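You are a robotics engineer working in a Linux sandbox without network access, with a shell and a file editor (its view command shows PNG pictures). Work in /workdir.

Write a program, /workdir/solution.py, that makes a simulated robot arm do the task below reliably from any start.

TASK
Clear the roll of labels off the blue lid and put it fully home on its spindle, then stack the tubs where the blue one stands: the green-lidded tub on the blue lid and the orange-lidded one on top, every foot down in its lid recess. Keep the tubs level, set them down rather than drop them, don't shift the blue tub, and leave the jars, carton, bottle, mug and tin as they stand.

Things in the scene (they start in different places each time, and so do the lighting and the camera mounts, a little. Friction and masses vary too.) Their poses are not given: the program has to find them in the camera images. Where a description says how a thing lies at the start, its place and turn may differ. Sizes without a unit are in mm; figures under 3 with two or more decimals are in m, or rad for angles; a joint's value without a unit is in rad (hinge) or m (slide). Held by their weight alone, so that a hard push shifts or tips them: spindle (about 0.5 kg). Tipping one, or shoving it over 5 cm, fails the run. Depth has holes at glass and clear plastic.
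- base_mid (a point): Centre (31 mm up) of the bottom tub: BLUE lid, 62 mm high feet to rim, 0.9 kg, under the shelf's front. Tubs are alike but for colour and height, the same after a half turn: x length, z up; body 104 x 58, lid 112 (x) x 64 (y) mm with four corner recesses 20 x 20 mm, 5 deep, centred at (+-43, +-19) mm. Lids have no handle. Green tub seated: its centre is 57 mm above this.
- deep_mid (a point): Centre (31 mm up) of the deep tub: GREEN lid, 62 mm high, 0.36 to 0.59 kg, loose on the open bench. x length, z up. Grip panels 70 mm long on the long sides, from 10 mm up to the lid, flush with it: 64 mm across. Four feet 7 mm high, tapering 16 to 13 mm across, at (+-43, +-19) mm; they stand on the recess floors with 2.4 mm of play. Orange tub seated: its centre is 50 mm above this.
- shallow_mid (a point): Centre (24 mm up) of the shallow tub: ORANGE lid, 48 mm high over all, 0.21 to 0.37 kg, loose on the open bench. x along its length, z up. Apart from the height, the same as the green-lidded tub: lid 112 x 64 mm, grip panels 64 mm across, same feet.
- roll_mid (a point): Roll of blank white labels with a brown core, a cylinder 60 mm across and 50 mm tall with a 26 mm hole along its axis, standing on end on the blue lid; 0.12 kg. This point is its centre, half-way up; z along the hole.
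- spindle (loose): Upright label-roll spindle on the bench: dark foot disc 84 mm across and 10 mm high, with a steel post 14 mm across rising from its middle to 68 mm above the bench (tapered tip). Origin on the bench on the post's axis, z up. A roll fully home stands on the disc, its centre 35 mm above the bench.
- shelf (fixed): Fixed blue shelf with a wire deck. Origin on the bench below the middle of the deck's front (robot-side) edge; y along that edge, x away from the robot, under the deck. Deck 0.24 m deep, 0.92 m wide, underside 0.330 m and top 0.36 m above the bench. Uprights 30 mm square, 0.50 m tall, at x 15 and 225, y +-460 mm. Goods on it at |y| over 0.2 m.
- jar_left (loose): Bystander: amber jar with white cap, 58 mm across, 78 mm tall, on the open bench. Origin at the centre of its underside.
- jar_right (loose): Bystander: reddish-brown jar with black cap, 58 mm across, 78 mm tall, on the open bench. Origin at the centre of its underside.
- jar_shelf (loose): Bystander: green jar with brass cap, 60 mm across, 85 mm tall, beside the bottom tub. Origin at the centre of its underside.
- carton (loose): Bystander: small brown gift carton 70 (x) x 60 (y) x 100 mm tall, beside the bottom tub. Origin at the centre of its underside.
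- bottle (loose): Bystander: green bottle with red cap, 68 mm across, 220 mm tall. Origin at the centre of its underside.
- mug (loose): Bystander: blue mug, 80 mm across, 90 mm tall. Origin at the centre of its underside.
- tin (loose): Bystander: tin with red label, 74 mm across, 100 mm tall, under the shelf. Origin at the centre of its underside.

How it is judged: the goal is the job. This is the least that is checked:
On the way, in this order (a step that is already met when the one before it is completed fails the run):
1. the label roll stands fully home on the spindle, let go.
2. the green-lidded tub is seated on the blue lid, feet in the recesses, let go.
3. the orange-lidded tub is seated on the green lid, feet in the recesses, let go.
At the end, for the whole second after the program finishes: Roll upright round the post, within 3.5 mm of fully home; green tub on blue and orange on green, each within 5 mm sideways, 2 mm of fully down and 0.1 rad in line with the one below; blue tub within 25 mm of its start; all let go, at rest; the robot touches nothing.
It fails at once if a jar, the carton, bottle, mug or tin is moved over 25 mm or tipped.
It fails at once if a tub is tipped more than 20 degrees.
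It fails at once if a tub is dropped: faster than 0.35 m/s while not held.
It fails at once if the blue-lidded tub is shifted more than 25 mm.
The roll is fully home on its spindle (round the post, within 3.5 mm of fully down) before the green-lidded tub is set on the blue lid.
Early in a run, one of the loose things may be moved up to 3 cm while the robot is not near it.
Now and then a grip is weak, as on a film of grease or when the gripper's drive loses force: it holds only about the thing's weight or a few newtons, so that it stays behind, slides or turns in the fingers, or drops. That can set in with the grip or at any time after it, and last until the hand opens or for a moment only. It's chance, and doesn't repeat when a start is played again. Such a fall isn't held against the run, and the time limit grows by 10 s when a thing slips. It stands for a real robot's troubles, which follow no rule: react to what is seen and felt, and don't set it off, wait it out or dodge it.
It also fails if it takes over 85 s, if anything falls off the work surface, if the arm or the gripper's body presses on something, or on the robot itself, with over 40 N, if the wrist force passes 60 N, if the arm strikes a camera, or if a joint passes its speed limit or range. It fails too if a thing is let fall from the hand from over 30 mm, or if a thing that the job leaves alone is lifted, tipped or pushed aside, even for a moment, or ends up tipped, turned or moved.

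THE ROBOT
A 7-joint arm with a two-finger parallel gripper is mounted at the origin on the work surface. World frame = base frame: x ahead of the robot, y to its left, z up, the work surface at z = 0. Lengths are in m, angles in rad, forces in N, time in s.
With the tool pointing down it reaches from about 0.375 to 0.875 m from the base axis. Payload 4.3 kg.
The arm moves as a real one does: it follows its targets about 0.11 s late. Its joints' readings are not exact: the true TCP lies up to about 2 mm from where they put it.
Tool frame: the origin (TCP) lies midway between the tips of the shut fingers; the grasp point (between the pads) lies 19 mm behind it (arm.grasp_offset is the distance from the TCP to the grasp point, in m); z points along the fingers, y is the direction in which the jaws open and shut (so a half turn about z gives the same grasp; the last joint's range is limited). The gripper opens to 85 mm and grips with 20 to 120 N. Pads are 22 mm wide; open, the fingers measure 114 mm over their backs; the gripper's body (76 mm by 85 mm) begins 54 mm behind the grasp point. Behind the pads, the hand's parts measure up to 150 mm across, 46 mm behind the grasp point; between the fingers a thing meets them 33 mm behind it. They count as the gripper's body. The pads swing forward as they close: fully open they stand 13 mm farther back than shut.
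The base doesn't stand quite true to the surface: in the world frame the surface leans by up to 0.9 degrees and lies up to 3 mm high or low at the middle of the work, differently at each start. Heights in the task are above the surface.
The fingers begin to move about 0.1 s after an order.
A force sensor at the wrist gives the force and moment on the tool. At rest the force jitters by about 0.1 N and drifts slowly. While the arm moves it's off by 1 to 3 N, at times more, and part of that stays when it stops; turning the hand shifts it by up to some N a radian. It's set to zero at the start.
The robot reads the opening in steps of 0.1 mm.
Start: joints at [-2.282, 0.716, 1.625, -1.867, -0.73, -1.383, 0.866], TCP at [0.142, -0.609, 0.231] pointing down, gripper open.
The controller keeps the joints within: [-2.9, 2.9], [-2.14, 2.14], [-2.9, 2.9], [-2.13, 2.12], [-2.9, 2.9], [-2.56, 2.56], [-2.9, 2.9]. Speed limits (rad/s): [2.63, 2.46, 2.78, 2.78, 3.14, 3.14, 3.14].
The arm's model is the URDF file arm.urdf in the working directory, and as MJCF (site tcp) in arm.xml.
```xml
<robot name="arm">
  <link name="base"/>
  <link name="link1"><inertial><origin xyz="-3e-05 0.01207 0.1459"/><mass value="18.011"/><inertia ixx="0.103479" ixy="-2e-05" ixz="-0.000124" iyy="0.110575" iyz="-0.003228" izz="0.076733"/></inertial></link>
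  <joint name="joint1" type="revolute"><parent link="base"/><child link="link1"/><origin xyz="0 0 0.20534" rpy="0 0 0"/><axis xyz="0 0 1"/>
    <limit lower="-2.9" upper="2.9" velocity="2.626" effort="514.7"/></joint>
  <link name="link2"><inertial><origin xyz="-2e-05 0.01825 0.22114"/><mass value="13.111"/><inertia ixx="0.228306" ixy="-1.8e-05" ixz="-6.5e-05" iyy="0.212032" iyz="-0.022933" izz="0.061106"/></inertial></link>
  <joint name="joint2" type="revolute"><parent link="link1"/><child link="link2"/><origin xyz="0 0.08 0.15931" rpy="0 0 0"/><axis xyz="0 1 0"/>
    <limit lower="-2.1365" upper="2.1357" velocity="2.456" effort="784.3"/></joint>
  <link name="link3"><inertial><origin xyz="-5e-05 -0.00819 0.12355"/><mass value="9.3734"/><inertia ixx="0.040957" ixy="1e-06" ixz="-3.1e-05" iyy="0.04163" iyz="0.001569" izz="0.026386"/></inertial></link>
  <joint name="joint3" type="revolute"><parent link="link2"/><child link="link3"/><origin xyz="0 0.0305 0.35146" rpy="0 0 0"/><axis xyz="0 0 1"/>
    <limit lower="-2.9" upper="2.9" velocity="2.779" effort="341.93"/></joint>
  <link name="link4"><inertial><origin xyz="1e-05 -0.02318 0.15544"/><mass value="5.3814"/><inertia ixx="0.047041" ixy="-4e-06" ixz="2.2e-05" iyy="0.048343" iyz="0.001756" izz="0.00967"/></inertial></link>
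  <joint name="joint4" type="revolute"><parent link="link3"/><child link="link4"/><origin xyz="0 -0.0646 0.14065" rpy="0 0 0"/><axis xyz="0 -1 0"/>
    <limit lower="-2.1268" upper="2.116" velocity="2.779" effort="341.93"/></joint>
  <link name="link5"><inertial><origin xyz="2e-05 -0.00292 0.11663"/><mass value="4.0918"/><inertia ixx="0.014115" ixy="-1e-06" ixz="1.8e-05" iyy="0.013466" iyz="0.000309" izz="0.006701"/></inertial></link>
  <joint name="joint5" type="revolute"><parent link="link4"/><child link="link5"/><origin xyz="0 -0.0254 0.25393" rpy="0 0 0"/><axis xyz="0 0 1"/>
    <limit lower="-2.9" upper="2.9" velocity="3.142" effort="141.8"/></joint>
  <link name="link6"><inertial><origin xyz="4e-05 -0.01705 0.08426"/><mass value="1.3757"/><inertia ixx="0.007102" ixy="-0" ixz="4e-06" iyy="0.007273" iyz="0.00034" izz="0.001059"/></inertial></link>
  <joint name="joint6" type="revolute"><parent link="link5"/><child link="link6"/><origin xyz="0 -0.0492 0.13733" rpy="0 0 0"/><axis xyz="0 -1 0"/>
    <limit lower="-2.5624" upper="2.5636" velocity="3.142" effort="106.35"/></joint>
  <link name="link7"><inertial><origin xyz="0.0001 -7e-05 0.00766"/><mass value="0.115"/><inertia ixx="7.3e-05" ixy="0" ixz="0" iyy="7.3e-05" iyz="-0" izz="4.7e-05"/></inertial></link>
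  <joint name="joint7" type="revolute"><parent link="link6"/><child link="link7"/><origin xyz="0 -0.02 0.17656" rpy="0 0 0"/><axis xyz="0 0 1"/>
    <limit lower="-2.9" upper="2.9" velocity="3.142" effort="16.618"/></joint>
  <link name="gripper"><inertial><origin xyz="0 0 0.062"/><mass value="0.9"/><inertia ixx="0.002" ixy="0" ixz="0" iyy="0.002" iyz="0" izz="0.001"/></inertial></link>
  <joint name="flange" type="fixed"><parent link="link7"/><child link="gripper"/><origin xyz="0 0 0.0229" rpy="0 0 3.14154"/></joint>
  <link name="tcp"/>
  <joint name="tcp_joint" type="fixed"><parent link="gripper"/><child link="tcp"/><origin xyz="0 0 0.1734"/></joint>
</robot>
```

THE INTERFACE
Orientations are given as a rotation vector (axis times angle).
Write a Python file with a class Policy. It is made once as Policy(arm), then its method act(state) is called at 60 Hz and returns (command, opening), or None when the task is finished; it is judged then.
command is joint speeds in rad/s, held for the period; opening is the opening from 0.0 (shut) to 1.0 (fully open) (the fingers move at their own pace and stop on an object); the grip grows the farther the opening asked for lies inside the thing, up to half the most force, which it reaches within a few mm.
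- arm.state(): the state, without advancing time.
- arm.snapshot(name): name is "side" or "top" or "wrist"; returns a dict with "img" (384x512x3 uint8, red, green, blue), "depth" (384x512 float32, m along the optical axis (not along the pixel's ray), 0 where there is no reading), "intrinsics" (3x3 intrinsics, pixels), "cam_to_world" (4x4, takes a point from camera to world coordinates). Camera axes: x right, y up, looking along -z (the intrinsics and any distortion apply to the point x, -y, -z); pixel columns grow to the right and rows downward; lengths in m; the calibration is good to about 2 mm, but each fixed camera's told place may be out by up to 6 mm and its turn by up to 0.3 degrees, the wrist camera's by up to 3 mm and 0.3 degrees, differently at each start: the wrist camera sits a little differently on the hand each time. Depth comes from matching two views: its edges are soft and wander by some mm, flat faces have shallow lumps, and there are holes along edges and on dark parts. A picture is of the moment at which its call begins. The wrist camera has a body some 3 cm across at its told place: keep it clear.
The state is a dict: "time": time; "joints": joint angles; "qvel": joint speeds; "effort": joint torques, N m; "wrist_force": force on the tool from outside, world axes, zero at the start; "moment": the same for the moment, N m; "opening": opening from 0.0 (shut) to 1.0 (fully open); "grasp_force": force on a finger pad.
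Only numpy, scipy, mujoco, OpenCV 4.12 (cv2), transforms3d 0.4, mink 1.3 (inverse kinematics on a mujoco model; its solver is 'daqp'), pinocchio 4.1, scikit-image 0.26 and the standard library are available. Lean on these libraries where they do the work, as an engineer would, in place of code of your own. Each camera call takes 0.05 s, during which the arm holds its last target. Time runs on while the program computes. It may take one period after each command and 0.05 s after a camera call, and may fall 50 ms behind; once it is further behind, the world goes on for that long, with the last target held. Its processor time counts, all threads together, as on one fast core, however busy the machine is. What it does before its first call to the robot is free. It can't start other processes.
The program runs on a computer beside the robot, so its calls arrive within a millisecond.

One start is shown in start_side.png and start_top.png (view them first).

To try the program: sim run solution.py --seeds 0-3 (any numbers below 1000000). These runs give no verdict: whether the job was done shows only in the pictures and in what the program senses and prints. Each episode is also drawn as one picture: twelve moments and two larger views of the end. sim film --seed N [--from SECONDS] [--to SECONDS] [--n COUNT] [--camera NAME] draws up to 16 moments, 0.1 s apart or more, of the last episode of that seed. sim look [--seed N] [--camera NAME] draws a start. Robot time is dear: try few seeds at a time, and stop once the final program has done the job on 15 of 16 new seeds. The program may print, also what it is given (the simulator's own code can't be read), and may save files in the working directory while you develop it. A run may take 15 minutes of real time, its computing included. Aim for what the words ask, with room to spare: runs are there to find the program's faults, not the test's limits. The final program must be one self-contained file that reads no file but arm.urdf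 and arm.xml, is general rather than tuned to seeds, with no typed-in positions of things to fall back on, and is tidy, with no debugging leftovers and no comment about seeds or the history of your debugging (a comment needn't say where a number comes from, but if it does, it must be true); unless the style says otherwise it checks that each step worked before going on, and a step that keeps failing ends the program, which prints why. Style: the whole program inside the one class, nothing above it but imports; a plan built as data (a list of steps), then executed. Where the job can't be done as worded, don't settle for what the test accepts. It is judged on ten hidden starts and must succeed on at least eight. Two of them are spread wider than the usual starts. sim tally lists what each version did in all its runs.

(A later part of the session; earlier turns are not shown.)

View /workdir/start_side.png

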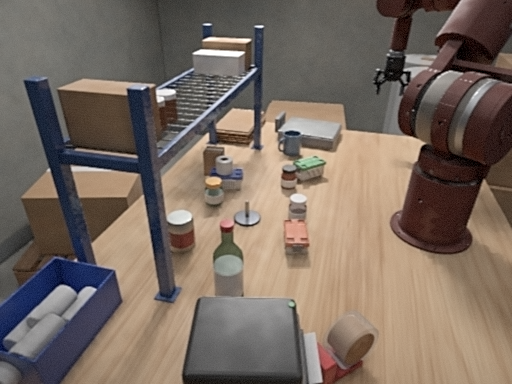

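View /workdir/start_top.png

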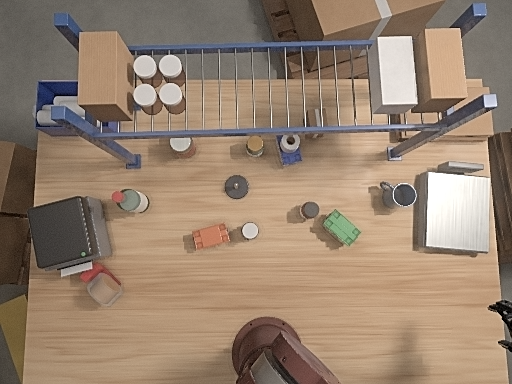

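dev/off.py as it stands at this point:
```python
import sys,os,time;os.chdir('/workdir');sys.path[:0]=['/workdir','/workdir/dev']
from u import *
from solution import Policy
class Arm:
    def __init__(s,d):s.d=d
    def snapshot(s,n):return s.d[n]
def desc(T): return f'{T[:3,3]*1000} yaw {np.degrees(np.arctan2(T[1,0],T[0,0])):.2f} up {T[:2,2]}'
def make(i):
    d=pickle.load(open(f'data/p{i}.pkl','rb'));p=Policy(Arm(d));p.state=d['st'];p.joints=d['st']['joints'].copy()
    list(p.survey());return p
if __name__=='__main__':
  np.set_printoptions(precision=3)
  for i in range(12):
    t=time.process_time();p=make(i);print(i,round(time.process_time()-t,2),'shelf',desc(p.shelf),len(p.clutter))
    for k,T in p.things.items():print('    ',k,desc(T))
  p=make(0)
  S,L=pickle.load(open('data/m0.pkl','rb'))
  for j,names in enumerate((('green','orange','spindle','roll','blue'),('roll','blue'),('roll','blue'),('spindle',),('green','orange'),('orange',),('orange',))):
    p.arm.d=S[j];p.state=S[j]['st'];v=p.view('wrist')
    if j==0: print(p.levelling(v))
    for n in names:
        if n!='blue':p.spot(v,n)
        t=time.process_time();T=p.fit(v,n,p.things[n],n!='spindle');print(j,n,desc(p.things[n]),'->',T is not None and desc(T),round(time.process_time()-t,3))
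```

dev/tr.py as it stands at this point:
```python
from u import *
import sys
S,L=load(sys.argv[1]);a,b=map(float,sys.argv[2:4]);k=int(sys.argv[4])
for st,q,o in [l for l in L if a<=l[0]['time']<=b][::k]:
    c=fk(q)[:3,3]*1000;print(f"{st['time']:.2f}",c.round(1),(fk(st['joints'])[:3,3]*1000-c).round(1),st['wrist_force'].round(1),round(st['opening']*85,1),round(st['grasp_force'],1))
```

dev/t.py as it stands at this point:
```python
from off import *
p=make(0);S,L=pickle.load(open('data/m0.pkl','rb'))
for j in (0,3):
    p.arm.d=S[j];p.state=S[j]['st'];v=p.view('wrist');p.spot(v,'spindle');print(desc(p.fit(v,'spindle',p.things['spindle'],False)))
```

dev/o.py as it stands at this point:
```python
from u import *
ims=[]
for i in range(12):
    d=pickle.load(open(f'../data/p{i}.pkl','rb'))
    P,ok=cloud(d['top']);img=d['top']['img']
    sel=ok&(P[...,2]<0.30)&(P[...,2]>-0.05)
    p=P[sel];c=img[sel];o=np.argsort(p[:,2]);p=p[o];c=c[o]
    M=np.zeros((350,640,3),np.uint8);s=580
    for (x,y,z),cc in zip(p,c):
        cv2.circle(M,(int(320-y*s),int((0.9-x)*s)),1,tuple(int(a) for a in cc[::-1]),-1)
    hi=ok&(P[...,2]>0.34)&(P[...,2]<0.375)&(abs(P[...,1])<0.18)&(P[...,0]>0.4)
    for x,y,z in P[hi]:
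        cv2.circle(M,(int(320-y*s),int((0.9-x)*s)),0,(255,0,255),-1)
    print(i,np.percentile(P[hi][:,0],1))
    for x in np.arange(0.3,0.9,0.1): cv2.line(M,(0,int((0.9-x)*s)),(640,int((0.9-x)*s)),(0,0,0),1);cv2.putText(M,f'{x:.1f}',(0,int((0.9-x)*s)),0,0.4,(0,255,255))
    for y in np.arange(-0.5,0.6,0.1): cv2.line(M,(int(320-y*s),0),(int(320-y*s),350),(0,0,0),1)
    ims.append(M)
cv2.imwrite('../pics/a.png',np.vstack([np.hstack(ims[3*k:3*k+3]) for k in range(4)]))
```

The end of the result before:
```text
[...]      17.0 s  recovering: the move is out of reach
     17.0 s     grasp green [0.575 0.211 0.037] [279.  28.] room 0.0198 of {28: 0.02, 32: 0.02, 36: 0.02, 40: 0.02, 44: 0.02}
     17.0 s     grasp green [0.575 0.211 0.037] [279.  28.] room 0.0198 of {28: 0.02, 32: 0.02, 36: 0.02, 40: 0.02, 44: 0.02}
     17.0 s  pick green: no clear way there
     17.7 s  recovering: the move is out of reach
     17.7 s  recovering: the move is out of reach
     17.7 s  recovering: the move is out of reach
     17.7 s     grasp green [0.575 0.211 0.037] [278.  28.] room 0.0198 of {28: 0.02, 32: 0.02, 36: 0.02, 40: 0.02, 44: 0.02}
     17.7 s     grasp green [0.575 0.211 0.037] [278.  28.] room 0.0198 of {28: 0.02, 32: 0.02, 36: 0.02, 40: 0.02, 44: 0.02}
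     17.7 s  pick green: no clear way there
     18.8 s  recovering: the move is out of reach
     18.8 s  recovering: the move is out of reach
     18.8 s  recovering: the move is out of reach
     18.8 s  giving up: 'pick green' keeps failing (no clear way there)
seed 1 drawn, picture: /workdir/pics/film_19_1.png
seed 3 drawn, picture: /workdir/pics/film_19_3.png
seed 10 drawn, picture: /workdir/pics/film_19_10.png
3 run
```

```bash
cd /workdir/dev; cat > vw.py <<'E'
from off import *
import itertools
def replay(n,k):
    S,L=load(n);t,cam,d,bench,fix,things=S[k];p=Policy(Arm({cam:d}));p.bench=bench;p.top_fix=fix;p.things=dict(things)
    p.camera=np.linalg.inv(fk(L[0][0]['joints']))@S[1][2]['cam_to_world'];p.state=min(L,key=lambda l:abs(l[0]['time']-t))[0]
    return p,p.view(cam),d
def draw(p,v,d,name,T,guess=None):
    im=cv2.resize(d['img'][...,::-1],None,fx=3,fy=3,interpolation=cv2.INTER_CUBIC)
    def pr(P):
        c=p.apply(np.linalg.inv(v.frame),P);return ((c@v.lens.T)[:,:2]/c[:,2:]*3+1).round().astype(int)
    pts,edge=p.evidence(v,name,T,.008)[:2]
    for u in pr(pts):cv2.circle(im,tuple(map(int,u)),1,(0,255,255),-1)
    for u in edge:cv2.circle(im,tuple(int(a*3+1) for a in u),1,(0,0,255),-1)
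    l,w,h=p.SIZE[name]
    if name in p.TUBS:
        for z in (0,-p.LID_THICKNESS):cv2.polylines(im,[pr(p.apply(T,np.array([[l/2,w/2,z],[l/2,-w/2,z],[-l/2,-w/2,z],[-l/2,w/2,z]])))],True,(255,255,255),1)
    else:
        a=np.linspace(0,6.28,40)
        for z in (0,-h):cv2.polylines(im,[pr(p.apply(T,np.c_[np.cos(a)*l/2,np.sin(a)*l/2,a*0+z]))],True,(255,0,255),1)
    return im[200:1000,460:1100]
if __name__=='__main__':
    ims=[]
    for a in sys.argv[1:]:
        n,k,name=a.split(',');p,v,d=replay(n,int(k))
        if name=='roll':p.spot(v,name)
        T=p.fit(v,name,p.things[name],False)
        print(a,T is not None and desc(T));ims.append(draw(p,v,d,name,T if T is not None else p.things[name]))
    while len(ims)%3:ims.append(ims[0]*0)
    cv2.imwrite('pics/a.png',np.vstack([np.hstack(ims[i:i+3]) for i in range(0,len(ims),3)]))
E
python vw.py 3,8,spindle 3,9,roll 3,9,spindle 3,6,blue 3,20,blue 3,24,blue; python tr.py 3 8 13.8 12
```

View /workdir/pics/a.png

```text
3,8,spindle [ 481.2479 -203.5737    8.1291] yaw 35.19 up [-0.0006  0.0004]
3,9,roll [ 471.1975 -202.9281   57.8614] yaw 0.04 up [-0.0004  0.0032]
3,9,spindle [ 481.1859 -203.0858    8.4927] yaw 92.88 up [-0.0003  0.0008]
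3,6,blue [655.2746 -30.1721  61.3036] yaw -9.78 up [ 0.0002 -0.0002]
3,20,blue [656.4363 -26.1225  60.8711] yaw -4.93 up [ 0.0108 -0.0048]
3,24,blue [654.7257 -28.9886  64.5299] yaw -9.49 up [ 0.01   -0.0021]
8.01 [ 489.6 -205.   100.1] [5.4 3.  8.5] [-0.3 -1.6 -1.3] 57.8 64.2
8.21 [ 489.4 -205.    99.7] [-1.8  1.  -1.7] [-0.8 -2.  -2.4] 57.8 64.2
8.41 [ 489.4 -205.    99.7] [-1.4  0.8 -0.8] [-0.  -1.9 -1.5] 57.8 64.2
8.61 [ 489.4 -205.    98.3] [-0.6  1.1  1.5] [-0.1 -1.2 -1.9] 57.8 64.2
8.81 [ 489.4 -205.    96. ] [1.3 0.6 3.7] [-0.1 -1.4 -1.2] 57.8 64.2
9.01 [ 489.5 -205.    94.9] [0.1 0.  1. ] [ 0.2 -1.5 -1.6] 57.8 64.2
9.21 [ 489.5 -205.    93.9] [0.3 0.1 0.9] [-0.5 -1.4 -1.2] 57.8 64.2
9.41 [ 489.5 -205.    92.9] [0.7 0.2 1. ] [-0.5 -1.3 -1.6] 57.8 64.2
9.61 [ 489.5 -205.    91.9] [0.8 0.2 0.8] [-0.4 -1.5 -1.2] 57.8 64.2
9.81 [ 489.5 -205.    90.9] [1.  0.1 0.9] [-0.2 -1.4 -1.3] 57.8 64.2
10.01 [ 489.5 -205.    89.9] [1.2 0.1 1. ] [-0.2 -1.4 -1.1] 57.8 64.2
10.21 [ 489.6 -205.    88.9] [1.4 0.  1. ] [-0.2 -1.4 -1.3] 57.8 64.2
10.41 [ 489.6 -205.    87.9] [1.5 0.  1. ] [-0.4 -1.4 -1.7] 57.8 64.2
10.61 [ 489.6 -205.    86.6] [0.5 0.3 1.1] [-0.3 -1.3 -1.5] 57.8 64.2
10.81 [ 489.7 -205.    83.1] [0.6 0.3 2.8] [-0.3 -1.3 -1.4] 57.8 64.2
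11.01 [ 489.8 -205.1   74.8] [0.7 0.4 6.2] [ 0.3 -1.3 -1.4] 57.8 64.2
11.21 [ 490.  -205.1   64.8] [0.1 0.3 5.7] [ 0.1 -1.3 -1.1] 57.8 64.2
11.41 [ 490.2 -205.1   54.8] [-0.2  0.2  5.3] [-0.3 -1.1 -1.6] 57.8 64.2
11.61 [ 490.4 -205.1   44.9] [0.3 0.3 5.9] [-0.1 -1.1 -1.5] 57.8 64.2
11.81 [ 490.5 -205.2   39.6] [-0.   0.2  2. ] [-0.8 -1.3 -2.2] 57.8 64.2
12.01 [ 490.5 -205.2   37.8] [0.1 0.3 0.7] [-0.1 -1.3 -1.7] 57.8 64.2
12.21 [ 490.5 -205.2   36.8] [0.9 0.4 1.4] [-0.3 -1.2 -1.3] 57.8 64.2
12.41 [ 490.6 -205.2   35.8] [0.6 0.4 1. ] [-0.1 -1.7 -1.2] 57.8 64.2
12.61 [ 490.6 -205.2   34.8] [0.4 0.3 0.6] [-0.2 -1.1 -1.7] 57.8 64.2
12.81 [ 490.6 -205.2   33.8] [0.4 0.3 0.7] [-0.5 -1.3 -1.2] 57.8 64.2
13.01 [ 490.6 -205.2   32.8] [ 0.3 -0.   0.9] [-0.2 -1.3 -0.9] 57.8 64.2
13.21 [ 490.6 -205.2   34.1] [ 0.5  0.  -0.6] [-0.8 -0.7 -1.3] 59.3 7.1
13.41 [ 490.6 -205.2   34.1] [ 0.5  0.  -0.5] [-0.5 -1.4 -0.4] 78.2 0.0
13.61 [ 490.1 -205.1   59. ] [ -0.6   0.3 -22.2] [ 0.  -1.3 -2.5] 78.2 0.0
```

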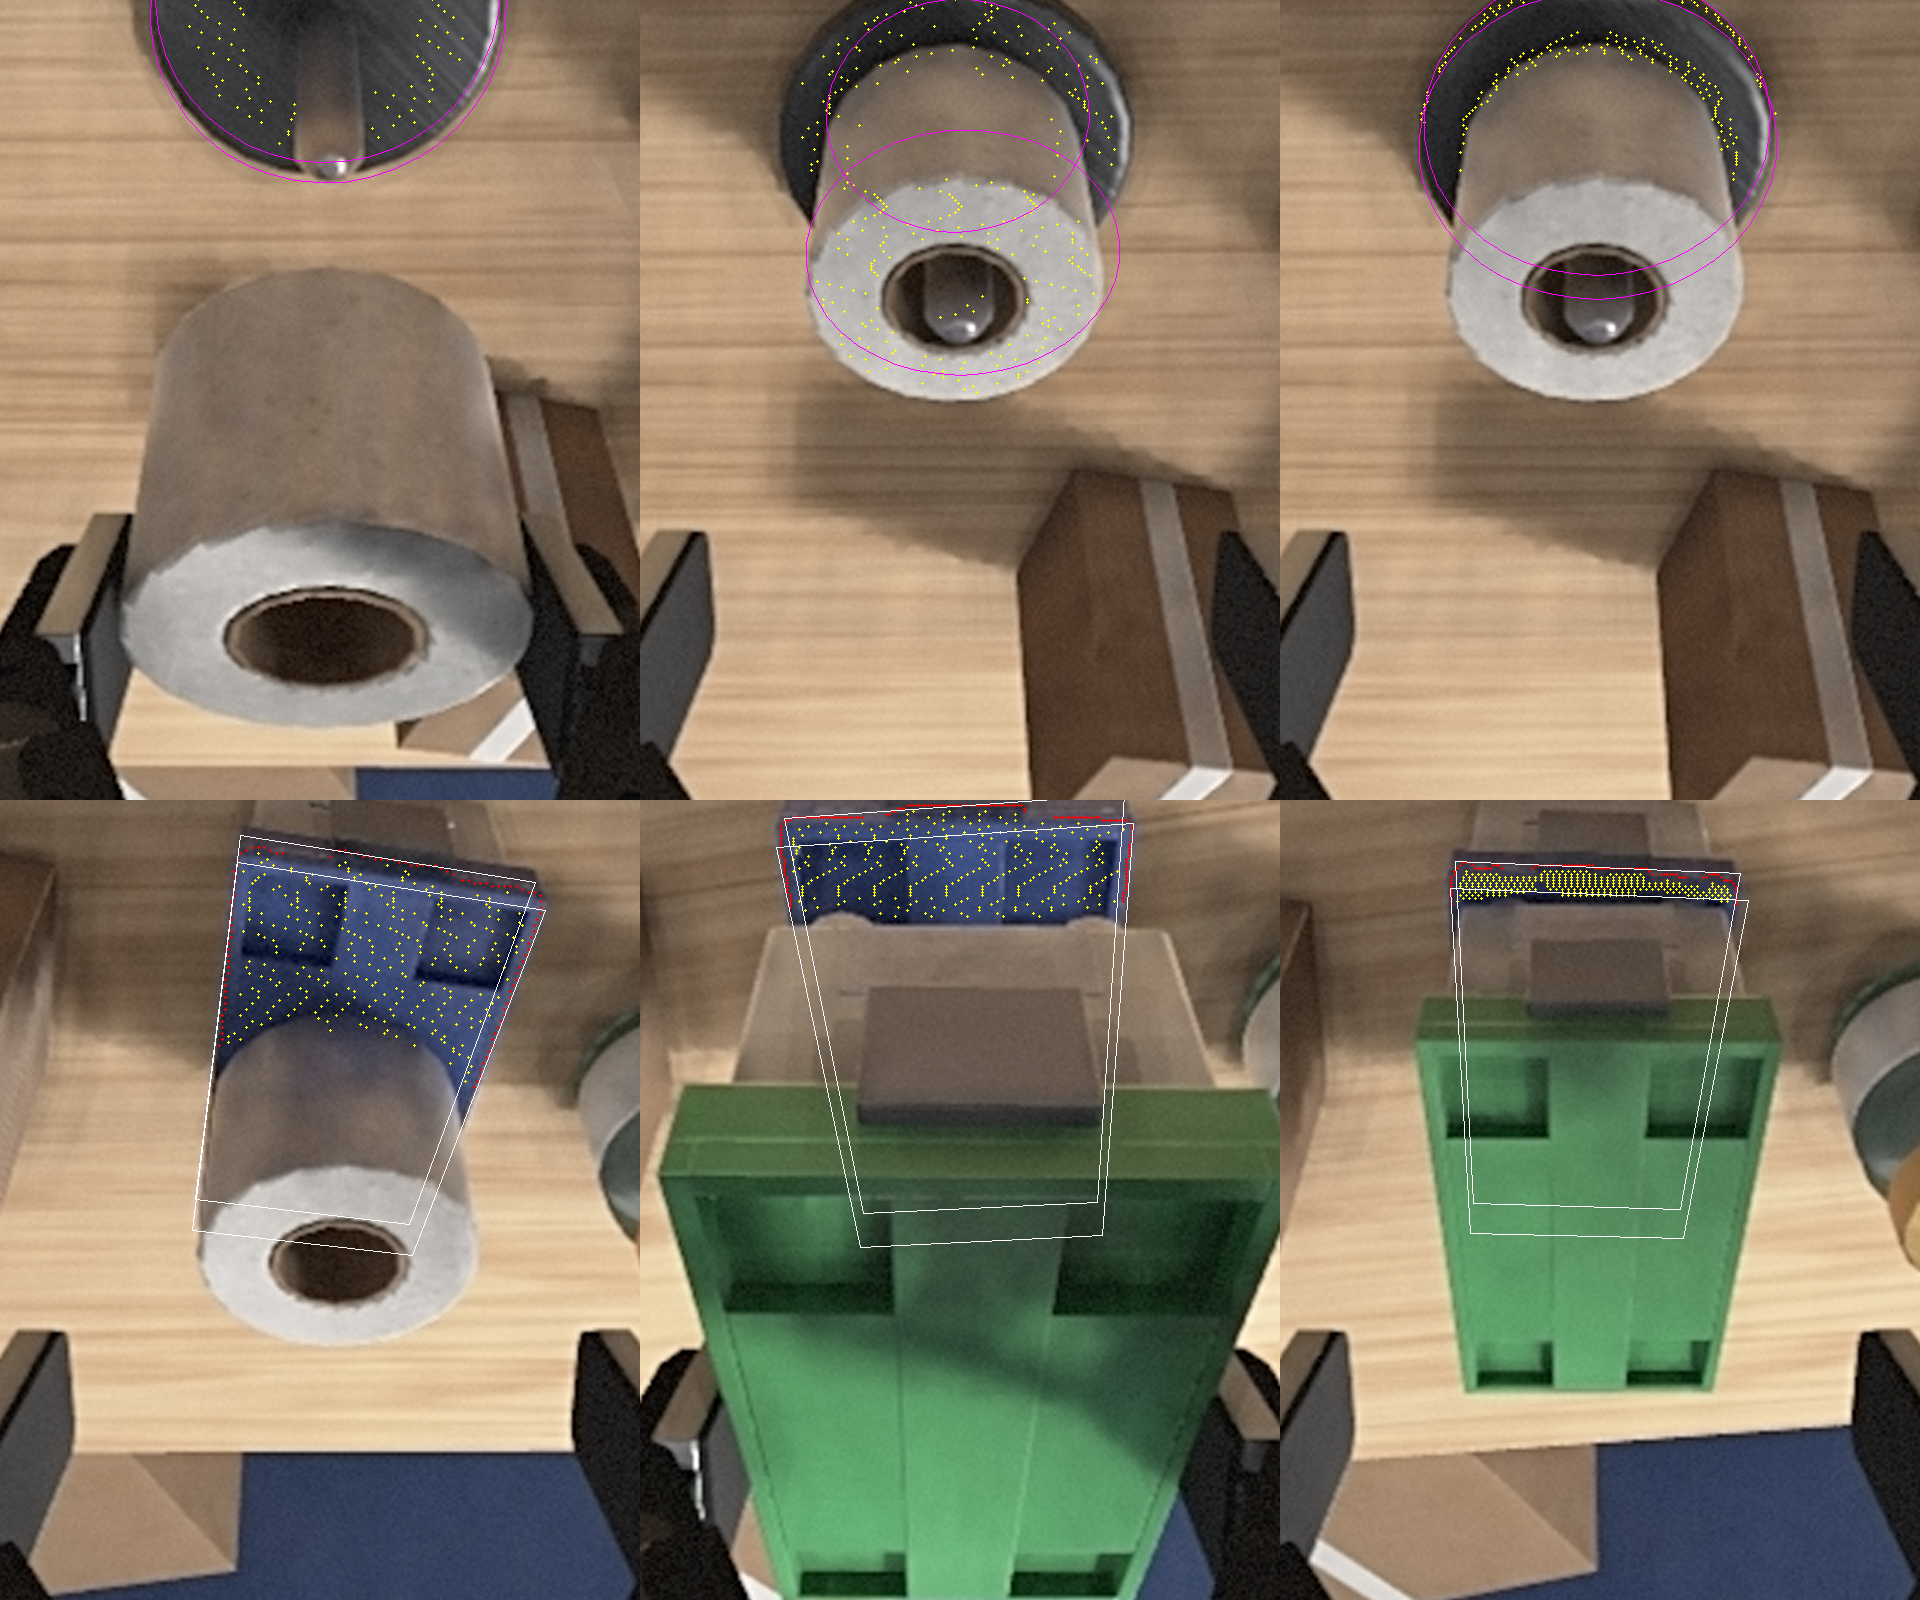

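```bash
cd /workdir/dev; cat > t.py <<'E'
from vw import *
ims=[]
for n,k,name in ((3,30,'green'),(1,24,'orange'),(1,18,'green'),(2,12,'green')):
    p,v,d=replay(n,k);T=p.fit(v,name,p.things[name],True)
    if p.apply(np.linalg.inv(T),v.frame[:3,3])[0]>0:T=T@p.upright((0,0,0),np.pi)
    l=p.apply(np.linalg.inv(T),v.points[v.valid]);l=l[(abs(l[:,1])<.03)&(l[:,0]>-.07)&(l[:,0]<-.02)&(l[:,2]>-.07)]
    M=np.full((800,500,3),255,np.uint8)
    for a in range(-70,10,2):
        c=(0,0,0) if a%10==0 else (220,220,220);cv2.line(M,(0,100-a*10),(500,100-a*10),c);cv2.line(M,(700+a*10,0),(700+a*10,800),c)
    for x,y,z in l:
        c=(0,0,255) if abs(y)<.012 else (255,0,0) if .019<abs(y)<.026 else None
        if c:cv2.circle(M,(int(700+x*1e4),int(100-z*1e4)),0,c,-1)
    ims.append(M)
cv2.imwrite('pics/a.png',np.hstack(ims))
E
python t.py
```

View /workdir/pics/a.png

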